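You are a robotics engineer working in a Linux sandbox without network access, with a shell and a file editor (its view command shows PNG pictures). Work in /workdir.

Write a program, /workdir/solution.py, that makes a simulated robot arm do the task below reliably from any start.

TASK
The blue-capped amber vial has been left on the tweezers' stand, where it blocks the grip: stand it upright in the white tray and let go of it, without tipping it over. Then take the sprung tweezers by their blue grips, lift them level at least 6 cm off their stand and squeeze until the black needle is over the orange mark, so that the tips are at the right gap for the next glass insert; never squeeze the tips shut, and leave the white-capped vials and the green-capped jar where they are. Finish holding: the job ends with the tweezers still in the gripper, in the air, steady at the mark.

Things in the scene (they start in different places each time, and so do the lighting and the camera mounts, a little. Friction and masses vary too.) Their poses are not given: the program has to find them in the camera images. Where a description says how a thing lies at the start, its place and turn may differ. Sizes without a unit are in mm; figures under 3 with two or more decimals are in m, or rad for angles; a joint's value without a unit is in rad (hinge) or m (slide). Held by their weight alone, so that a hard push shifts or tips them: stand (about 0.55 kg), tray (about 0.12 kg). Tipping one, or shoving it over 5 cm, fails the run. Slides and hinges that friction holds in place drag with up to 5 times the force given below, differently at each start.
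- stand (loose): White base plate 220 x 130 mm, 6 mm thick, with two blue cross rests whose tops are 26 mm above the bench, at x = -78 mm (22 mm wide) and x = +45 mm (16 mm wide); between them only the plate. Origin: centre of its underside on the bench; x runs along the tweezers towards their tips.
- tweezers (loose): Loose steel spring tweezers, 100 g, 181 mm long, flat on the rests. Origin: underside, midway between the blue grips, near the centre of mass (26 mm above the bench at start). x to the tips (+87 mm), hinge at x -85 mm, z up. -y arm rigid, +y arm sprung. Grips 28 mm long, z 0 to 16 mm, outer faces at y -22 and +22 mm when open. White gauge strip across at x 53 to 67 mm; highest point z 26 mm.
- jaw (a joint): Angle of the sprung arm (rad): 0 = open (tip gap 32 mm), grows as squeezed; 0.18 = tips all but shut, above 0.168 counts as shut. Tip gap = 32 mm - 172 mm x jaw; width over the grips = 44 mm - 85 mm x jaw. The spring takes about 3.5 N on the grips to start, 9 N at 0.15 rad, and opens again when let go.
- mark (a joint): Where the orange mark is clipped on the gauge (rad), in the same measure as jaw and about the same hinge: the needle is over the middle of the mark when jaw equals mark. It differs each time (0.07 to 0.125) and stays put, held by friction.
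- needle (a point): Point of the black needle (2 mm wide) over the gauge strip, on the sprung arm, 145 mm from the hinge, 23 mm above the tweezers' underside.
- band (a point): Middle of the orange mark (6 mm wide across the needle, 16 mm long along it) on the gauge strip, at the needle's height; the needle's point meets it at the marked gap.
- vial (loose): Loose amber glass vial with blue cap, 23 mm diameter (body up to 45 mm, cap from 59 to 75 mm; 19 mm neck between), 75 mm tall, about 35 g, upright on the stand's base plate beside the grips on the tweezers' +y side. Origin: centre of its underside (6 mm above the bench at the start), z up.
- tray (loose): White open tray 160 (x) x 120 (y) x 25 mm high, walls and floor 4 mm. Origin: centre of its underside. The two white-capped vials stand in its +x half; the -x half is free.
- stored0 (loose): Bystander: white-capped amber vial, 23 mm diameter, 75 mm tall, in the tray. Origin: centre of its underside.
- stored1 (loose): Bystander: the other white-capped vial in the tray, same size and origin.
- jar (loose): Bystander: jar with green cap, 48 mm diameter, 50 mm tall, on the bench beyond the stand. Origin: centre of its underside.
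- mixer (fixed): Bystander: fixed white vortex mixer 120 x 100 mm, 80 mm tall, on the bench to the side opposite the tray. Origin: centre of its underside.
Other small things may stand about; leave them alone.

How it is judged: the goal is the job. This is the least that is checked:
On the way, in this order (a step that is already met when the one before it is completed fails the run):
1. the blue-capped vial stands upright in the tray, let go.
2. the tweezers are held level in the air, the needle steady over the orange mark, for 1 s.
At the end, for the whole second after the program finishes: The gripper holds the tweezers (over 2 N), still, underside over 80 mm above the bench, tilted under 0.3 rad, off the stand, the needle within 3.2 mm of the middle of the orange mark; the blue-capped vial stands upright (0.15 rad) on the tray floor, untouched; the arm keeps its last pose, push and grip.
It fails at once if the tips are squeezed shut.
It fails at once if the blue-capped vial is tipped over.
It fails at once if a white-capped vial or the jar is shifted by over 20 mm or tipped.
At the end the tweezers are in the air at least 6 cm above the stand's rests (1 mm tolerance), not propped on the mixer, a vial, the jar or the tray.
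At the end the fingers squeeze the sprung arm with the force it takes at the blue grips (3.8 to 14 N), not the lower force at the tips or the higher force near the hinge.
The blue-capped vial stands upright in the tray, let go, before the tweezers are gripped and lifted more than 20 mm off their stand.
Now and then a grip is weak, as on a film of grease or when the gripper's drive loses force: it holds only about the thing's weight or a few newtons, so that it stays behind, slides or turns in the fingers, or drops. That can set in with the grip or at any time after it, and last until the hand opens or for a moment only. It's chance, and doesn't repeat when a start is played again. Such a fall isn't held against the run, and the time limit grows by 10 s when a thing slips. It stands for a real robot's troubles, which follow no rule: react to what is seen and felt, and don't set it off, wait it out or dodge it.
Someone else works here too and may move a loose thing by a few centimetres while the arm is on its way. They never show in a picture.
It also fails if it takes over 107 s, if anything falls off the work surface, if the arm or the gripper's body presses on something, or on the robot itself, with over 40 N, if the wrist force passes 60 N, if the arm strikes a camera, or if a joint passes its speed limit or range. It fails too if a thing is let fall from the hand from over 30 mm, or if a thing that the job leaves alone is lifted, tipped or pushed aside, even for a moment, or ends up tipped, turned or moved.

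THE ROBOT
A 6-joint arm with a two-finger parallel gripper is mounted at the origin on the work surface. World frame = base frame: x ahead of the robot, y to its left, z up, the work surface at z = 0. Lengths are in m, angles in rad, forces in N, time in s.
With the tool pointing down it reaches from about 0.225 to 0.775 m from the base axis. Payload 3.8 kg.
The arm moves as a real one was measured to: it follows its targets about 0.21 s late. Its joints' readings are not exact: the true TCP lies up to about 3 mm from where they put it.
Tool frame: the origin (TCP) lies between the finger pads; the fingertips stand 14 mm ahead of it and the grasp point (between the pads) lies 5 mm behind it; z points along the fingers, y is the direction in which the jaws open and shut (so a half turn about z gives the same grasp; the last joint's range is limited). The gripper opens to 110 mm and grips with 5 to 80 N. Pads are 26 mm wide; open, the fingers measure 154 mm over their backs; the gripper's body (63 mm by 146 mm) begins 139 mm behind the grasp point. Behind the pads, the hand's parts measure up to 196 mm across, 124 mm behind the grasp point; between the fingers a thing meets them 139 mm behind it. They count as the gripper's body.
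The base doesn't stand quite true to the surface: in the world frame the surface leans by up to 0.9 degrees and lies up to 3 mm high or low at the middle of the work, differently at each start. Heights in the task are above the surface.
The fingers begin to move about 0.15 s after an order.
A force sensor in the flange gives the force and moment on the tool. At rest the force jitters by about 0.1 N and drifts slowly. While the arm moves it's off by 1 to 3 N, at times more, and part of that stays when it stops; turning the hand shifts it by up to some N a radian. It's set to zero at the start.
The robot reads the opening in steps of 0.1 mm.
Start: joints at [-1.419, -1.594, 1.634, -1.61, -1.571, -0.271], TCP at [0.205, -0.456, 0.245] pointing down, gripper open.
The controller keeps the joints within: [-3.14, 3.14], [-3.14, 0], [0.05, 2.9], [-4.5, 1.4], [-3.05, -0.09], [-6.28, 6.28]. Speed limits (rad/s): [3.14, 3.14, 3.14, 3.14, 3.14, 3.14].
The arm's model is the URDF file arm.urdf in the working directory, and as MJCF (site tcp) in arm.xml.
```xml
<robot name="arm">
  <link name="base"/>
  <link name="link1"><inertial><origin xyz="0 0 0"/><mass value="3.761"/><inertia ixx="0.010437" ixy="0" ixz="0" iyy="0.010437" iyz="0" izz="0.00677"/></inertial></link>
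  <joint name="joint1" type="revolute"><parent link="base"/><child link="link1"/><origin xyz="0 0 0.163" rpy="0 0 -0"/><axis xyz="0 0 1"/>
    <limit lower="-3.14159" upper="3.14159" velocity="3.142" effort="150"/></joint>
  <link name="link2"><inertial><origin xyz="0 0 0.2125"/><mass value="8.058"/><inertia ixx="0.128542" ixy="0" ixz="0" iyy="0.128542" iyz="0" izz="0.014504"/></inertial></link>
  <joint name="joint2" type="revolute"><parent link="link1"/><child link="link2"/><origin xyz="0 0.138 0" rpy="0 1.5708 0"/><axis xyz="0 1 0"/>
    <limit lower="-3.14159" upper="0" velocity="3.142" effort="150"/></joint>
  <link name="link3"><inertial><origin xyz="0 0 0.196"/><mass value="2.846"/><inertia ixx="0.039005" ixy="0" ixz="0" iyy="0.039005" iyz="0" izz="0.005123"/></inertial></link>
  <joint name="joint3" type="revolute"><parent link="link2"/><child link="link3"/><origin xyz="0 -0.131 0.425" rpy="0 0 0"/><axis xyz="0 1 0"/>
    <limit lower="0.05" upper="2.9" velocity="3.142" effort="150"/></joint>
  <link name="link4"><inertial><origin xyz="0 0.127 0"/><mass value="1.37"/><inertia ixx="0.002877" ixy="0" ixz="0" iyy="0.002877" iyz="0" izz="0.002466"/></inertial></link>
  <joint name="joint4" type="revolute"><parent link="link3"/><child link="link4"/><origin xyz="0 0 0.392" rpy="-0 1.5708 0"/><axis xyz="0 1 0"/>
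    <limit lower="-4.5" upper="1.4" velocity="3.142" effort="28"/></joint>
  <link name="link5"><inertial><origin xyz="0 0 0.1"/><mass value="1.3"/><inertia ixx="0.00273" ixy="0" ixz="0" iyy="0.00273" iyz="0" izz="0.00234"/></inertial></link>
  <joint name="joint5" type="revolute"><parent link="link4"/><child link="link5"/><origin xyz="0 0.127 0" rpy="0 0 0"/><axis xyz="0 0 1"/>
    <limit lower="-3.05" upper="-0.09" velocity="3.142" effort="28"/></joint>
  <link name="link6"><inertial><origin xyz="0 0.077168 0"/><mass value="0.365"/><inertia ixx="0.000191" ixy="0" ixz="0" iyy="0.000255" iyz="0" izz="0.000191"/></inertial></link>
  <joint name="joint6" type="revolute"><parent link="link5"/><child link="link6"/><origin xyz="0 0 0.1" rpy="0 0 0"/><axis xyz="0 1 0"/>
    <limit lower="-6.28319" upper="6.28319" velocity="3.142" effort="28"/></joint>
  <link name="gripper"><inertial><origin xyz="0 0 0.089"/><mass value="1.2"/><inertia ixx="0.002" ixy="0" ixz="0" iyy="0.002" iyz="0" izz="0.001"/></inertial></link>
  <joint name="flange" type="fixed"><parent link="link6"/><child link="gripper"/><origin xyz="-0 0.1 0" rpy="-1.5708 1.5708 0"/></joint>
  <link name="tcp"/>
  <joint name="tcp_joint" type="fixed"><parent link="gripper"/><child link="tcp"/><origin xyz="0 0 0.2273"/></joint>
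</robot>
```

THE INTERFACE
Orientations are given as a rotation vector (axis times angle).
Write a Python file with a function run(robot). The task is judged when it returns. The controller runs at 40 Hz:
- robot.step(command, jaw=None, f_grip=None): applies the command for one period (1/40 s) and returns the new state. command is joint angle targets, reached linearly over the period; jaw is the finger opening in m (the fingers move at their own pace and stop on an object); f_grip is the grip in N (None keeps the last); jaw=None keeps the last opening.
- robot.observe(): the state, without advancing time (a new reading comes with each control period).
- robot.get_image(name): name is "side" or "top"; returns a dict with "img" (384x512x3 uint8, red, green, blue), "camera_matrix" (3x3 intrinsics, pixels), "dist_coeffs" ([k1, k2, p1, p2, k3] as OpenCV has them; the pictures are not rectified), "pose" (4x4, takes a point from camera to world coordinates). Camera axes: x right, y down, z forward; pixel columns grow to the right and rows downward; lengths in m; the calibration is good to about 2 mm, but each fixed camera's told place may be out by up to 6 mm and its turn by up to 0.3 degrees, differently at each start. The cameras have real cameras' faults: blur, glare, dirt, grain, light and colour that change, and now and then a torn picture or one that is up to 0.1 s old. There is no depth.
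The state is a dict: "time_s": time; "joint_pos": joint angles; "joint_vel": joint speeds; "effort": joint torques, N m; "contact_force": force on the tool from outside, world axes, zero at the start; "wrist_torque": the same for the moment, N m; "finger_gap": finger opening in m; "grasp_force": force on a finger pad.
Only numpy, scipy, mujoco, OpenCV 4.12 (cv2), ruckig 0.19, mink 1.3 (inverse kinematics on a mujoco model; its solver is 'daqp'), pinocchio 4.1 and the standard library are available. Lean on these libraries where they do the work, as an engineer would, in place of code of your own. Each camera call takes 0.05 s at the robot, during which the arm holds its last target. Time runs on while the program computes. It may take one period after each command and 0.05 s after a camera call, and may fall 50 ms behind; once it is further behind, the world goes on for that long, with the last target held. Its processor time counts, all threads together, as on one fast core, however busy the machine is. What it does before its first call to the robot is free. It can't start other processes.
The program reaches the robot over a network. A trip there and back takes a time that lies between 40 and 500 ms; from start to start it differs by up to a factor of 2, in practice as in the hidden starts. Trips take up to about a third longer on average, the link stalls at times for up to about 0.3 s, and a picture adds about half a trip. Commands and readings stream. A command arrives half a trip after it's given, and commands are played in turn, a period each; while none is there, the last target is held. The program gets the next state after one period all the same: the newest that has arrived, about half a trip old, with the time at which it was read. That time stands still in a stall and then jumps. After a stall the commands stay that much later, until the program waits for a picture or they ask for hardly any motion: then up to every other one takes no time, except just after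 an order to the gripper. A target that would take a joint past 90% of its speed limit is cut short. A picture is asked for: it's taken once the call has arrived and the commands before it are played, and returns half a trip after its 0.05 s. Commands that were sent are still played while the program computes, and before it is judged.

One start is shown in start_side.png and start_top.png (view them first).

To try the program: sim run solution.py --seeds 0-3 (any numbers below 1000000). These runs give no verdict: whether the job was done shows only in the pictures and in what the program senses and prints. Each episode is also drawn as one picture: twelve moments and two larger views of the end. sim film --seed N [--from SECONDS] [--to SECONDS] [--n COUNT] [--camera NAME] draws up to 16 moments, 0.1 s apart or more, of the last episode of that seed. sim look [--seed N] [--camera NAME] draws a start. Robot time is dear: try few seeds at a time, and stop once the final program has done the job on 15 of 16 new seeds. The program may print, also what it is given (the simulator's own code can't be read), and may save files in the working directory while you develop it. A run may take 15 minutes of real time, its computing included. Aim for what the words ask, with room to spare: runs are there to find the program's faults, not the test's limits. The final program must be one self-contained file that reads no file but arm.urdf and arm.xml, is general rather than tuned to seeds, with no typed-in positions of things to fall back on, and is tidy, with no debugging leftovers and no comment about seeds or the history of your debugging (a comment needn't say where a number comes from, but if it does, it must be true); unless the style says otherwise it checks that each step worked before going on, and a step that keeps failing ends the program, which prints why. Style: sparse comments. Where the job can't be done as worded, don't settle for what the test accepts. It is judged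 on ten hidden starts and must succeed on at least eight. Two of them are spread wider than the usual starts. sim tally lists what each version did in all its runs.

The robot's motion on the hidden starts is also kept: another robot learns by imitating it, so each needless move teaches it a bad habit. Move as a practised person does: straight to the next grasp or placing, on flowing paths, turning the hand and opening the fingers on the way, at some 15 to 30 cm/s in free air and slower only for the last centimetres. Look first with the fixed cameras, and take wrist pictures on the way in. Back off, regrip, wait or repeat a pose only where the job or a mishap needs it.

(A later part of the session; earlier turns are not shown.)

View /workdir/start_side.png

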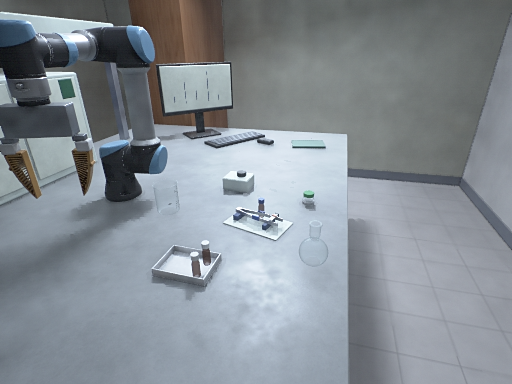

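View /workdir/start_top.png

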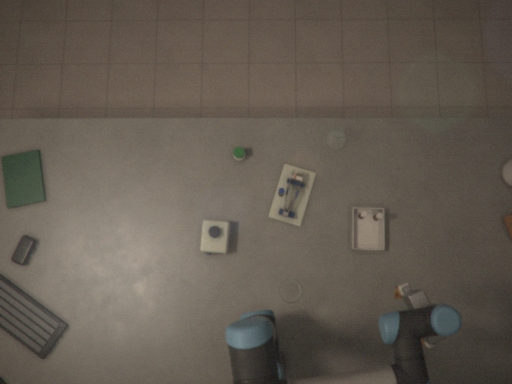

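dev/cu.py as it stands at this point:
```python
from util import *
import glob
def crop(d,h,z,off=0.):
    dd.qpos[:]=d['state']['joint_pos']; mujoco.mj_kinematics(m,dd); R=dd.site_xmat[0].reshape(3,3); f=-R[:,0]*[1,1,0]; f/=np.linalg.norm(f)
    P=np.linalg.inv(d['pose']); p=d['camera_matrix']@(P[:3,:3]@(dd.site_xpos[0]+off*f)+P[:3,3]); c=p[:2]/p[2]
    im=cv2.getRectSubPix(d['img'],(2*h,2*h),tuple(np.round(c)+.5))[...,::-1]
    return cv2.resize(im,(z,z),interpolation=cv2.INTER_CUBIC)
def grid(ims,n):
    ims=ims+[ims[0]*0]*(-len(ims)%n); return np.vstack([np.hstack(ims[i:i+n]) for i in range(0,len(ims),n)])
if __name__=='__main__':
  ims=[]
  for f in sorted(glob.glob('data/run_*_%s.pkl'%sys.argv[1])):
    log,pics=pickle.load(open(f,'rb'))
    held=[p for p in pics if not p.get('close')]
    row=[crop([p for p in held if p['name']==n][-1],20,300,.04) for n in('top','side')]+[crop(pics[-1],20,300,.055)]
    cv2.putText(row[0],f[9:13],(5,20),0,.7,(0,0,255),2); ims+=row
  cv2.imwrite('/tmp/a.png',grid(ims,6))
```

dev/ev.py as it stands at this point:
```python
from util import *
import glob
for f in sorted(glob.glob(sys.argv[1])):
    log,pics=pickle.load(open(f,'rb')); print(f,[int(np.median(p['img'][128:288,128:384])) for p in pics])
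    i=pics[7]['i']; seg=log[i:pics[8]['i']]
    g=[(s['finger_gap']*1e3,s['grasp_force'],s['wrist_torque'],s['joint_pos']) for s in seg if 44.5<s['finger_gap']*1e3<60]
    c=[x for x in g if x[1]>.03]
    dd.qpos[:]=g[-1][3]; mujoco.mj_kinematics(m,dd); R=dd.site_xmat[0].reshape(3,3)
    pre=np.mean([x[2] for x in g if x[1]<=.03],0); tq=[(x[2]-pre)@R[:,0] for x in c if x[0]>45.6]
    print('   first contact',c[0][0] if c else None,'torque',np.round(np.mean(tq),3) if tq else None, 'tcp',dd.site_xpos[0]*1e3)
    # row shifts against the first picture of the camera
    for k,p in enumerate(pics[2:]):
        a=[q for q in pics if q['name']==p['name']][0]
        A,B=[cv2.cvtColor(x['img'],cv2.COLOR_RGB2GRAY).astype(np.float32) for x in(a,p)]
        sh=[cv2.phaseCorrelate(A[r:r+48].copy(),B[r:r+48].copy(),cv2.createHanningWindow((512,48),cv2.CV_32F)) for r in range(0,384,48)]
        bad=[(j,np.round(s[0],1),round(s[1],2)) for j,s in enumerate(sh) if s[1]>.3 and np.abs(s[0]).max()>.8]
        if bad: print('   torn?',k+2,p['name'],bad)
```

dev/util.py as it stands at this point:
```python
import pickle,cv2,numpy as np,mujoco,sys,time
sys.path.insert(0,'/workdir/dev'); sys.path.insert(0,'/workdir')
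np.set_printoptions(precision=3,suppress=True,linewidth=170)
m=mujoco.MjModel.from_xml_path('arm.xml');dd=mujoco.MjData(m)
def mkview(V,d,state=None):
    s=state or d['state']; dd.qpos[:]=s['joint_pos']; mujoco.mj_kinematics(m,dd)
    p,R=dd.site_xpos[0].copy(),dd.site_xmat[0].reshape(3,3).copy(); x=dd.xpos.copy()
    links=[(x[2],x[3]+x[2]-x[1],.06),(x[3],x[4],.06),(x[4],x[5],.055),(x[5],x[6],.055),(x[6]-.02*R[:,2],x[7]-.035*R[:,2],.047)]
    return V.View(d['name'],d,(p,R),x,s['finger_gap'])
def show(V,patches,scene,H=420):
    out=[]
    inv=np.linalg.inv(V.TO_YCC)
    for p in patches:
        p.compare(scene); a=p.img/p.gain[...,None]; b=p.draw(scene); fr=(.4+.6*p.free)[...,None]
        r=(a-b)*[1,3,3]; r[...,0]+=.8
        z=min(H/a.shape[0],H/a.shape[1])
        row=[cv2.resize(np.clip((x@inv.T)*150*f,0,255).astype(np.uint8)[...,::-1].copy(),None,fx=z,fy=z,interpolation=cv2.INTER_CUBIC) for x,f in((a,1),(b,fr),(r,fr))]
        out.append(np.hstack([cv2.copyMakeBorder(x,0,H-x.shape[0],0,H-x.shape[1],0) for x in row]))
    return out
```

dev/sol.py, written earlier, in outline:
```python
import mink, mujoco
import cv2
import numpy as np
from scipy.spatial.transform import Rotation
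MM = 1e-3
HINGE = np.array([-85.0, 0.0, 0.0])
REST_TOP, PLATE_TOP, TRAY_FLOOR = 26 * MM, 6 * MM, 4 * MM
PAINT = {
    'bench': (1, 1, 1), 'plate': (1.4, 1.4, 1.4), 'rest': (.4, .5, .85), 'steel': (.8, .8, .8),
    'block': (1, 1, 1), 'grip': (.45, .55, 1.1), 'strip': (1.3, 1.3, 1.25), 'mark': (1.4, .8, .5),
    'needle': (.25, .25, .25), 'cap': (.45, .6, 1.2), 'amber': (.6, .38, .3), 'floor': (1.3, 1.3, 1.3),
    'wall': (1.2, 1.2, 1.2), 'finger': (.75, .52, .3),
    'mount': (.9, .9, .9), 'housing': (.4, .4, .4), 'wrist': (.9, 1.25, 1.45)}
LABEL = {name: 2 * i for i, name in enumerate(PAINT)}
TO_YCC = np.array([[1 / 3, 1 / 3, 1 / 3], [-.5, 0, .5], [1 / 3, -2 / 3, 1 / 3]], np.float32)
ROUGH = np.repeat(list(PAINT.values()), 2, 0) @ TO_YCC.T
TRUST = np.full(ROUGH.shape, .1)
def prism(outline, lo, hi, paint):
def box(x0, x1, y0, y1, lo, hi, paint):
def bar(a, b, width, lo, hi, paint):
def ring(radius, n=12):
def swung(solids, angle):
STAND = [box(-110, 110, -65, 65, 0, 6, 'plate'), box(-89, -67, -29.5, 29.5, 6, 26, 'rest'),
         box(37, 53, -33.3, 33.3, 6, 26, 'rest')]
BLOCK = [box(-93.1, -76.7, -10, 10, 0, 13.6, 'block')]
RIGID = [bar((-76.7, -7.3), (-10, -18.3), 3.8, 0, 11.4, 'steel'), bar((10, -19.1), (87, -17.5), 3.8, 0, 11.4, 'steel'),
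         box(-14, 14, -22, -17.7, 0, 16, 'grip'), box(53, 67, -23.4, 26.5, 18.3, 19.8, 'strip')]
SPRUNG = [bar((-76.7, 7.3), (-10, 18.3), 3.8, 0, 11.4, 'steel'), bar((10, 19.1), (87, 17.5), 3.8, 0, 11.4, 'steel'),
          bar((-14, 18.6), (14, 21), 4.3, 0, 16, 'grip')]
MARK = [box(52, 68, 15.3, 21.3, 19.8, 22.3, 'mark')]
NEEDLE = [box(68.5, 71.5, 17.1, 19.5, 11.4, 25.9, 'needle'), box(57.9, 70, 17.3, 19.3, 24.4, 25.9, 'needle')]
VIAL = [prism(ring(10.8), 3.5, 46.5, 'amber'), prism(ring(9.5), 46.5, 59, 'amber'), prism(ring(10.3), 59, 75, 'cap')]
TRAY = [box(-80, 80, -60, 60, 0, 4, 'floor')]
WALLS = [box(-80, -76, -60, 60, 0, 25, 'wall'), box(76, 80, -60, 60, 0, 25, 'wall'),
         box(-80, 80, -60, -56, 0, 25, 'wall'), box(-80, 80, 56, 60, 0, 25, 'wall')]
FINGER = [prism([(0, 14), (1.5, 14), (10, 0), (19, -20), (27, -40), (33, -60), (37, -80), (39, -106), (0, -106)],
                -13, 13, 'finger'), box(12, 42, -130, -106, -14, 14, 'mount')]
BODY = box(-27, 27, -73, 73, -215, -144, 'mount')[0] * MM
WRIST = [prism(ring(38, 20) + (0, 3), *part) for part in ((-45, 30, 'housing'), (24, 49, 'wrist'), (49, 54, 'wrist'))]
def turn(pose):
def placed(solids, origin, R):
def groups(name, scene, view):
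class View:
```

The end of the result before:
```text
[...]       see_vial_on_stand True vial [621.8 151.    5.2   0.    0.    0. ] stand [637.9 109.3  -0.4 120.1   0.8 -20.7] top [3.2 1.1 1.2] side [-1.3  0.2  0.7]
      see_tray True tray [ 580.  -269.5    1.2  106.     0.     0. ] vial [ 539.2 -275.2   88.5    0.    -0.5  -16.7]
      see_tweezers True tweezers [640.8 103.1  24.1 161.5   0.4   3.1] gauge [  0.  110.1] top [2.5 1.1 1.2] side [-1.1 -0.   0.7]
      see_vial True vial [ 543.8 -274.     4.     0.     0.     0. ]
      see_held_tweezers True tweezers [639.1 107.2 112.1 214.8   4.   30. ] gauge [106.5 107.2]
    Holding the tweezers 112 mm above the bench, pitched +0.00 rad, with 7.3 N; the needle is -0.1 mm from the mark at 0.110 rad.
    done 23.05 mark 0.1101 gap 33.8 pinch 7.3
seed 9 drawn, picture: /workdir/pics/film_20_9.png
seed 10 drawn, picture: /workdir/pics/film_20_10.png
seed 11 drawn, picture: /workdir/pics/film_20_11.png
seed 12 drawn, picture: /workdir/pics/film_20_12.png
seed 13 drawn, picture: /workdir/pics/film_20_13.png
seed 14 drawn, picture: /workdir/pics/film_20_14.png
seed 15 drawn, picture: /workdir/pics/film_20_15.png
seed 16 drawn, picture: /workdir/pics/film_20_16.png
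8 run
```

```bash
cd /workdir; python dev/cu.py c;  python dev/ev.py 'data/run_*_c.pkl' | grep -v "(0, a"; python - <<'E'
import sys; sys.path.insert(0,'dev')
from cu import *
import glob
for f in sorted(glob.glob('data/run_*_c.pkl')):
    log,pics=pickle.load(open(f,'rb')); o=[];prev=None
    for s in log:
        k=(round(s['finger_gap']*1e3),round(s['grasp_force']))
        if s['grasp_force']>1 and k!=prev: o.append('%.1f:%d/%d'%(s['time_s'],*k))
        prev=k
    print(f[9:13],*o)
log,pics=pickle.load(open('data/run_30db_c.pkl','rb'))
cv2.imwrite('/tmp/b.png',grid([crop(pics[i],35,420) for i in (7,9,11,14,15,16,17,19)],4))
E
```

View /tmp/a.png

View /tmp/b.png

```text
data/run_2272_c.pkl [111, 174, 114, 174, 110, 171, 111, 165, 175, 171, 162]
   first contact 44.891999999999996 torque None tcp [641.547 103.202  31.672]
data/run_28a5_c.pkl [173, 178, 179, 176, 182, 179, 198, 181, 254, 191, 183]
   first contact None torque None tcp [498.045 103.914  24.807]
data/run_30db_c.pkl [96, 150, 87, 149, 88, 149, 106, 150, 105, 150, 85, 150, 105, 140, 106, 150, 74, 150, 105, 150, 98, 150, 86, 154, 149]
   first contact 47.73 torque -0.058 tcp [544.001   9.301  29.302]
data/run_41ae_c.pkl [112, 196, 129, 209, 159, 213, 149, 207, 86, 208, 210]
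   first contact 46.82699999999999 torque -0.143 tcp [640.525  45.131  31.834]
data/run_431e_c.pkl [161, 189, 166, 180, 168, 199, 166, 177, 233, 182, 201]
   first contact 45.278999999999996 torque None tcp [595.837  53.221  29.632]
   torn? 2 top [(2, array([0.8, 0.1]), 0.5)]
   torn? 4 top [(2, array([ 1.3, -0. ]), 0.32)]
   torn? 6 top [(2, array([-0.8,  0.3]), 0.36)]
   torn? 8 top [(2, array([ 1.6, -1.5]), 0.39)]
data/run_55fd_c.pkl [115, 130, 132, 129, 98, 131, 98, 129, 98, 129, 139]
   first contact 45.278999999999996 torque None tcp [513.362 -60.38   28.817]
   torn? 6 top [(1, array([-0.9, -0.1]), 0.34)]
   torn? 8 top [(1, array([-1.3, -0.3]), 0.32)]
data/run_562d_c.pkl [119, 133, 127, 128, 125, 129, 154, 134, 131, 128, 132]
   first contact 50.568 torque -0.097 tcp [509.608 -61.635  33.957]
   torn? 8 top [(7, array([-35.7,  -9.7]), 0.31)]
data/run_e670_c.pkl [109, 141, 119, 138, 119, 137, 140, 136, 119, 138, 136]
   first contact None torque None tcp [623.028 -42.895  32.223]
2272 7.7:22/2 7.8:20/13 7.8:20/15 13.9:21/7 13.9:22/2 13.9:22/1 19.6:45/1 19.6:43/4 19.6:42/4 19.6:41/5 19.7:40/5 21.3:39/5 21.4:38/6 21.4:37/6 22.8:34/7
28a5 7.4:22/1 7.4:21/5 7.4:20/15 15.1:20/10 15.1:21/3 20.1:41/4 20.1:41/5 20.2:40/5 21.8:39/5 21.9:38/6 21.9:37/6 22.0:36/6 22.0:36/7 23.1:33/8
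30db 7.3:21/6 7.3:20/15 13.0:22/1 18.3:44/4 18.3:43/4 18.3:42/4 18.3:41/5 18.4:40/5 20.0:39/5 20.0:38/6 21.0:36/6 24.8:37/6 24.8:38/6 24.9:38/5 24.9:39/5 25.0:40/5 26.1:43/4 26.1:44/3 33.1:44/4 33.2:43/4 33.2:41/5 33.2:40/5 34.8:39/5 34.9:39/6 34.9:38/6 35.9:37/6
41ae 7.5:22/1 7.6:20/13 7.6:20/15 13.0:20/10 13.0:21/3 18.3:44/4 18.3:43/4 18.4:41/5 18.4:40/5 20.1:39/5 20.2:38/6 20.2:37/6 21.5:34/7
431e 7.2:21/6 7.2:20/15 14.0:21/7 14.1:21/3 19.1:44/4 19.1:43/4 19.2:42/5 19.2:41/5 19.2:40/5 20.8:39/5 21.0:37/6 21.1:36/7 22.1:34/8
55fd 7.0:21/6 7.0:20/15 14.6:21/10 14.6:21/3 19.6:45/2 19.6:43/4 19.6:42/4 19.6:41/5 19.7:40/5 21.3:39/5 22.7:36/7
562d 7.4:22/2 7.4:20/13 7.5:20/15 13.2:21/5 13.2:22/2 18.8:44/3 18.8:43/4 18.8:42/4 18.9:41/4 18.9:41/5 18.9:40/5 20.5:39/5 20.6:38/5 20.6:38/6 21.8:35/7
e670 7.3:21/6 7.3:20/15 13.2:21/7 13.2:21/4 13.2:21/3 13.3:22/1 18.5:44/4 18.6:43/4 18.6:42/4 18.6:41/5 18.6:40/5 20.3:39/5 21.4:37/6
```

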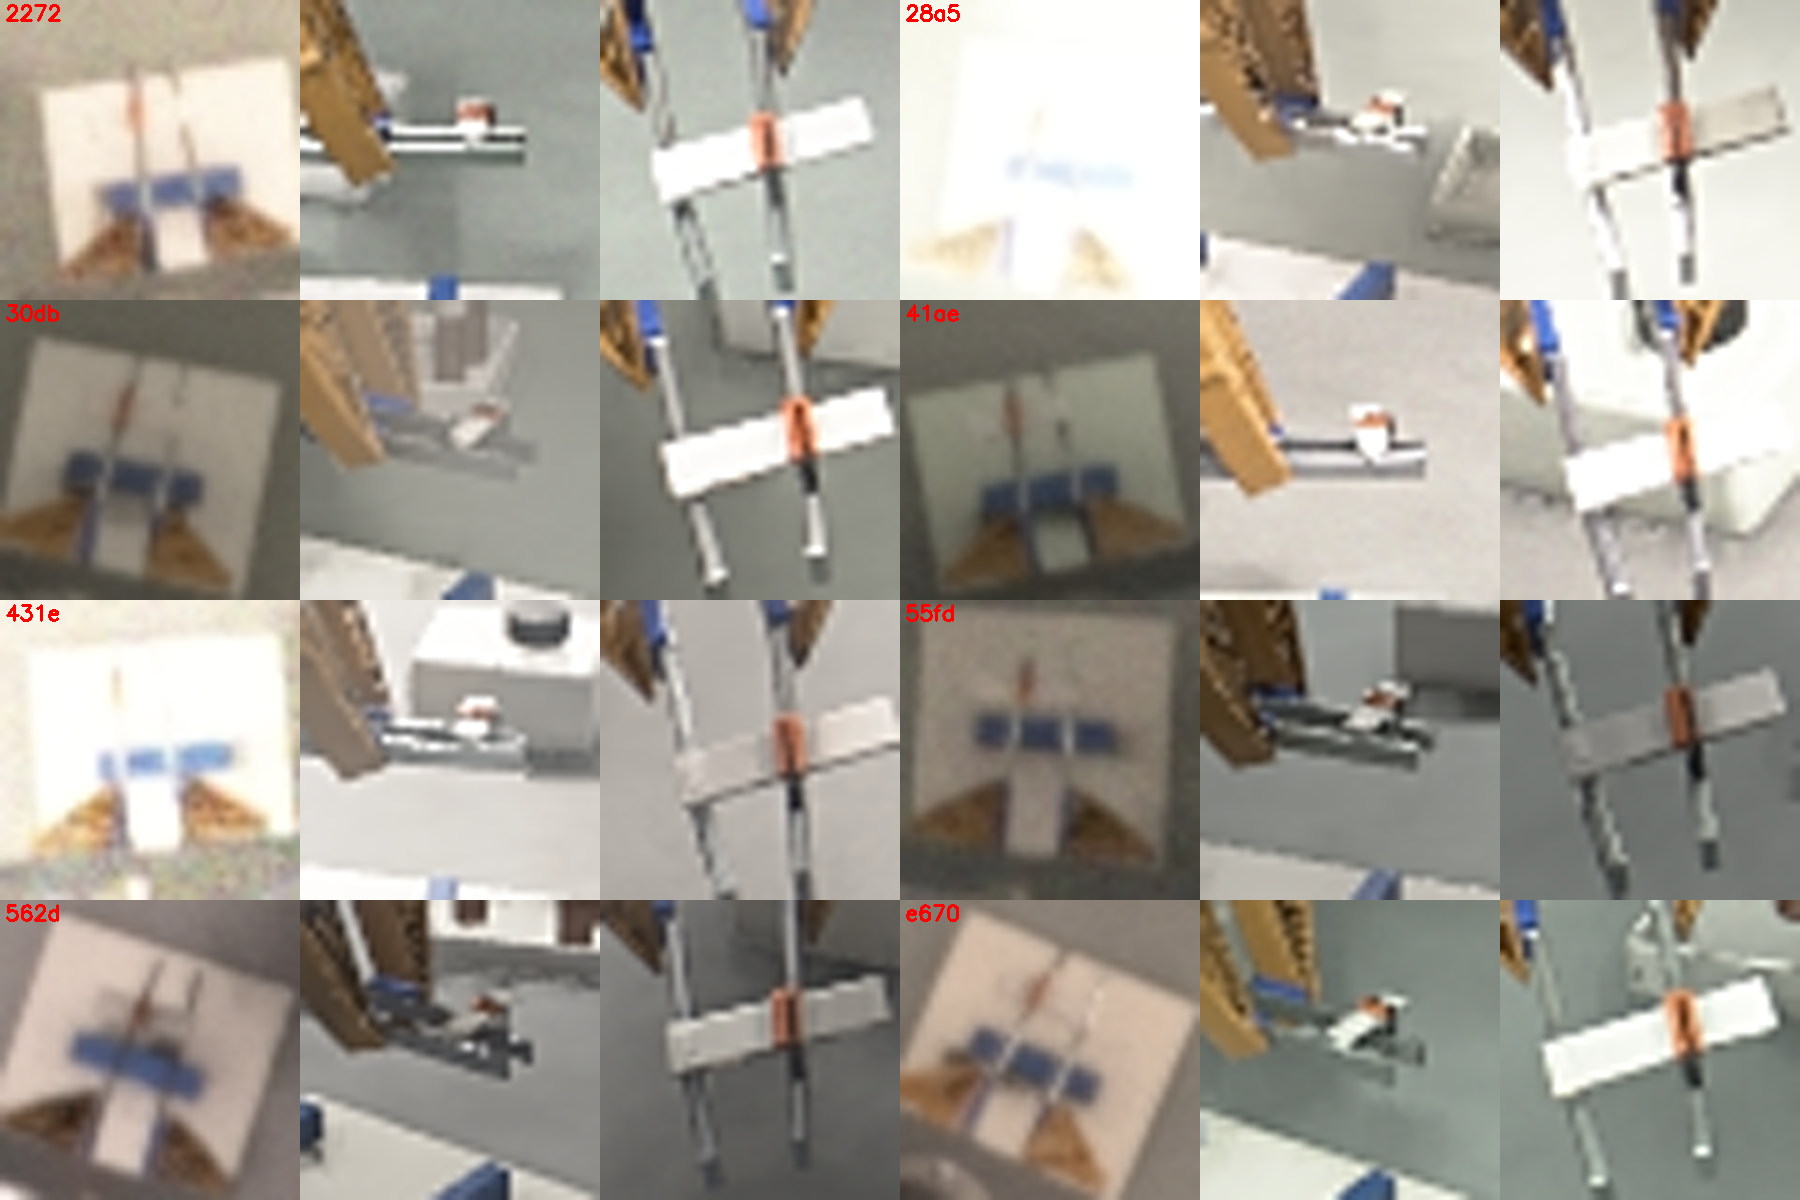

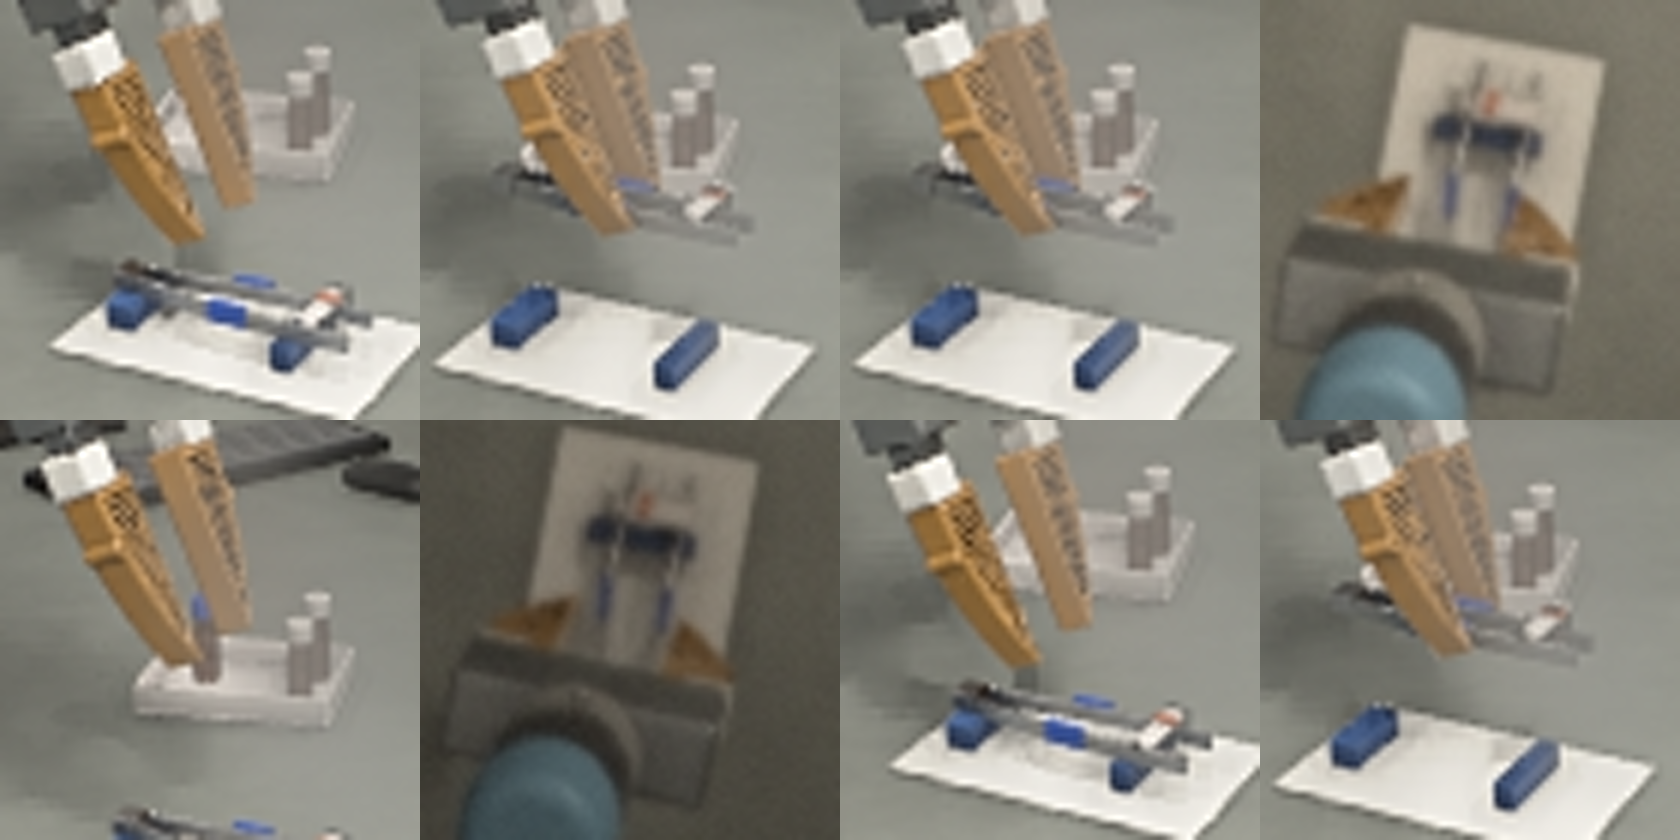

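```bash
cd /workdir; cat > dev/t7.py <<'E'
from util import *
import sol as V, glob
log,pics=pickle.load(open('data/explore1.pkl','rb')); d0=pics[0]; o=[]
for f in sorted(glob.glob('lk/top*')):
    v=mkview(V,dict(d0,img=cv2.imread(f)[...,::-1].copy())); sc=V.Scene()
    st,s1=V.search([v],sc,'stand',*V.WORK_AREA,V.ALL_ROUND,.008); tr,s2=V.search([v],sc,'tray',*V.WORK_AREA,V.ALL_ROUND,.007,avoid=(st,.12))
    o.append('%s %.2f %.2f(%.2f,%.2f,%.2f)'%(f[7:-4],s1,s2,tr[0],tr[1],tr[3]))
for i in range(0,len(o),4): print(' | '.join(o[i:i+4]))
ot=V.tint; of=V.fit
def tint(p,n):
    print('<%s'%n,*['%.2f/%d'%(ot([q],n),q.area[V.LABEL[n]:V.LABEL[n]+2].sum()) for q in p],end='> ')
    if n=='cap': print('amb %.2f'%ot(p[1:],'amber'),end=' ')
    return ot(p,n)
def fit(vs,sc,d,foc,*a):
    r=of(vs,sc,d,foc,*a)
    if foc in(['wrist'],['hand']): print('%s %.2f'%(foc[0][0],ot(r[0],'wrist' if foc==['wrist'] else 'finger')),end=' ')
    return r
V.tint=tint;V.fit=fit
for f in sorted(glob.glob('data/run_*_[abc].pkl')):
    log,pics=pickle.load(open(f,'rb')); vs=[mkview(V,d) for d in pics]; sc=V.Scene(); print(f[9:13],end=' ')
    sc.survey(vs[:2]); sc.register(vs[2:4]); sc.see_vial_on_stand(vs[2:4]); sc.register(vs[6:8]); sc.see_tweezers(vs[6:8],False); sc.see_vial(vs[6:8],sc['tray'][:3]+(-.035,0,.004),.05); print()
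E
export OMP_NUM_THREADS=1 OPENBLAS_NUM_THREADS=1; python dev/t7.py
```

```text
24 0.66 0.58(0.44,-0.39,-0.04) | 25 0.39 0.41(0.56,0.28,-0.04) | 26 0.52 0.39(0.65,0.34,-0.04) | 27 0.54 0.48(0.60,-0.35,-0.04)
28 0.52 0.42(0.41,-0.18,-0.04) | 29 0.27 0.39(0.60,0.38,-0.04) | 30 0.55 0.42(0.51,-0.29,0.06) | 31 0.57 0.38(0.48,0.29,-0.14)
32 0.46 0.29(0.46,-0.15,-1.54) | 33 0.66 0.48(0.59,0.36,-0.04) | 34 0.53 0.46(0.52,0.42,0.06) | 35 0.52 0.48(0.58,0.32,-0.04)
36 0.55 0.48(0.44,-0.34,-0.04) | 37 0.43 0.48(0.59,-0.32,-0.04) | 38 0.65 0.53(0.59,0.26,-0.04) | 39 0.52 0.48(0.62,0.34,-0.04)
40 0.55 0.41(0.53,-0.29,-0.04) | 41 0.39 0.29(0.62,0.43,1.46) | 42 0.44 0.38(0.55,0.28,-0.14) | 43 0.73 0.44(0.49,-0.41,-1.54)
44 0.55 0.40(0.50,-0.22,-0.04) | 45 0.57 0.43(0.63,0.25,-0.04) | 46 0.49 0.38(0.51,-0.36,0.06) | 47 0.50 0.47(0.57,-0.35,-0.04)
48 0.51 0.47(0.58,0.24,-0.04) | 49 0.54 0.50(0.54,-0.36,-0.04) | 50 0.60 0.48(0.52,0.28,0.06) | 51 0.53 0.51(0.48,-0.39,0.06)
52 0.43 0.39(0.47,0.32,-0.14) | 53 0.46 0.41(0.60,-0.27,0.06) | 54 0.46 0.38(0.48,0.39,-0.04) | 55 0.54 0.36(0.60,-0.20,0.06)
56 0.38 0.39(0.56,-0.29,1.56) | 57 0.48 0.35(0.39,-0.27,0.06) | 58 0.32 0.27(0.49,0.40,-0.04) | 59 0.45 0.39(0.43,-0.32,-0.14)
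60 0.51 0.35(0.44,-0.38,-0.04) | 61 0.51 0.42(0.54,0.35,-0.04) | 62 0.51 0.38(0.53,-0.32,-0.04) | 63 0.54 0.55(0.53,-0.30,-0.04)
x11 0.50 0.43(0.58,0.36,-0.04) | x13 0.45 0.40(0.53,-0.34,0.06) | x15 0.53 0.39(0.58,-0.20,-0.04) | x17 0.47 0.36(0.62,0.32,-0.04)
x19 0.45 0.49(0.64,0.36,-0.04) | x2 0.64 0.49(0.65,-0.24,-0.04) | x21 0.47 0.40(0.62,-0.21,0.06) | x23 0.59 0.37(0.48,0.32,-0.04)
x3 0.43 0.38(0.49,-0.24,-0.04) | x5 0.51 0.46(0.55,0.40,-0.04) | x9 0.33 0.39(0.65,0.33,-0.04)
01f4 <mark 0.53/8 0.25/5> <cap 0.76/30 0.61/23> amb 0.57 w 0.60 h 0.76 <cap 0.76/30 0.59/23> amb 0.55 w 0.59 h 0.76 <mark 0.53/8 0.23/5> <grip 0.54/24 0.23/52> <cap 0.75/31 0.56/19> amb 0.62 
2272 <mark 0.59/8 0.40/5> <cap 0.82/29 0.74/24> amb 0.77 w 0.70 h 1.00 <cap 0.81/29 0.78/24> amb 0.79 w 0.68 h 0.99 <mark 0.59/8 0.40/5> <grip 0.48/24 0.73/57> <cap 0.67/29 0.66/48> amb 0.28 
28a5 <mark 0.33/8 0.22/5> <cap 0.73/27 0.91/27> amb 0.81 w 0.42 h 0.50 <cap 0.45/27 0.76/26> amb 0.57 w 0.53 h 0.69 <mark 0.43/8 0.26/5> <grip 0.42/24 0.35/52> <cap 0.41/29 0.50/21> amb 0.88 
30db <mark 0.49/8 0.30/6> <cap 0.90/29 0.54/28> amb 0.24 w 0.80 h 0.64 <cap 0.97/28 0.55/28> amb 0.26 w 0.79 h 0.83 <mark 0.48/8 0.28/7> <grip 0.78/24 0.57/61> <cap 0.83/30 0.00/0> amb -0.00 
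41ae <mark 0.50/8 0.36/5> <cap 0.79/29 0.68/27> amb 0.56 w 0.76 h 0.97 <cap 0.73/29 0.66/27> amb 0.59 w 0.61 h 0.99 <mark 0.48/8 0.32/5> <grip 0.55/24 0.53/63> <cap 0.66/29 0.66/22> amb 0.58 
431e <mark 0.57/7 0.23/6> <cap 0.64/28 0.27/27> amb 0.28 w 0.68 h 0.35 <cap 0.60/28 0.28/28> amb 0.25 w 0.70 h 0.51 <mark 0.50/8 0.26/6> <grip 0.44/23 0.26/60> <cap 0.61/29 0.31/48> amb 0.50 
55f6 <mark 0.63/7 0.56/6> <cap 0.75/28 0.66/29> amb 0.97 w 0.82 h 0.75 <cap 0.63/28 0.73/29> amb 0.99 w 0.83 h 0.75 <mark 0.62/8 0.55/6> <grip 0.42/24 0.28/48> <cap 0.57/31 0.41/11> amb 0.71 
55fd <mark 0.49/8 0.29/7> <cap 0.66/27 0.42/31> amb 0.40 w 0.61 h 0.59 <cap 0.63/27 0.42/31> amb 0.39 w 0.61 h 0.62 <mark 0.55/8 0.29/7> <grip 0.53/23 0.33/66> <cap 0.60/30 0.73/55> amb 0.44 
562d <mark 0.62/8 0.40/7> <cap 0.71/27 0.42/30> amb 0.38 w 0.70 h 0.35 <cap 0.58/27 0.42/31> amb 0.43 w 0.62 h 0.42 <mark 0.44/8 0.33/7> <grip 0.39/23 0.31/62> <cap 0.65/30 0.55/20> amb 0.44 
618b <mark 0.67/8 0.38/5> <cap 0.71/29 0.50/23> amb 0.64 w 0.72 h 0.77 <cap 0.61/29 0.51/23> amb 0.61 w 0.71 h 0.82 <mark 0.61/8 0.46/5> <grip 0.43/24 0.35/53> <cap 0.39/31 0.33/18> amb 0.82 
62b2 <mark 0.52/8 0.13/7> <cap 0.70/28 0.22/31> amb 0.45 w 0.70 h 0.63 <cap 0.64/28 0.21/31> amb 0.47 w 0.69 h 0.62 <mark 0.49/8 0.12/7> <grip 0.39/23 0.15/63> <cap 0.69/31 0.42/61> amb 0.46 
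8817 <mark 0.71/8 0.27/6> <cap 0.92/28 0.57/27> amb 0.41 w 0.82 h 0.61 <cap 0.68/28 0.63/27> amb 0.52 w 0.18 h 0.57 <mark 0.25/7 0.38/6> <grip 0.25/22 0.36/62> <cap 0.38/31 0.46/18> amb 0.66 
cccb <mark 0.53/8 0.26/6> <cap 0.75/28 0.48/26> amb 0.53 w 0.75 h 0.64 <cap 0.59/28 0.44/26> amb 0.51 w 0.81 h 0.67 <mark 0.54/8 0.28/5> <grip 0.43/27 0.28/52> <cap 0.75/29 0.57/50> amb 0.57 
cf54 <mark 0.56/8 0.41/7> <cap 0.50/28 0.40/29> amb 0.48 w 0.59 h 0.79 <cap 0.52/28 0.41/29> amb 0.53 w 0.60 h 0.80 <mark 0.56/8 0.45/6> <grip 0.36/23 0.23/64> <cap 0.45/30 0.37/20> amb 0.63 
db2e <mark 0.30/8 0.31/6> <cap 0.40/29 0.48/28> amb 0.48 w 0.74 h 0.53 <cap 0.33/29 0.39/28> amb 0.50 w 0.70 h 0.61 <mark 0.27/8 0.25/6> <grip 0.27/29 0.20/55> <cap 0.51/29 0.37/48> amb 0.49 
e670 <mark 0.51/8 0.57/7> <cap 0.81/29 0.76/33> amb 0.76 w 0.64 h 1.07 <cap 0.76/29 0.82/32> amb 0.76 w 0.65 h 1.19 <mark 0.55/8 0.56/7> <grip 0.49/25 0.62/62> <cap 0.61/31 0.87/56> amb 0.70 
fdc6 <mark 0.59/8 0.36/5> <cap 0.66/28 0.46/25> amb 0.61 w 0.89 h 0.61 <cap 0.59/28 0.39/25> amb 0.60 w 0.83 h 0.60 <mark 0.52/8 0.34/6> <grip 0.34/25 0.20/51> <cap 0.63/29 0.60/45> amb 0.67
```

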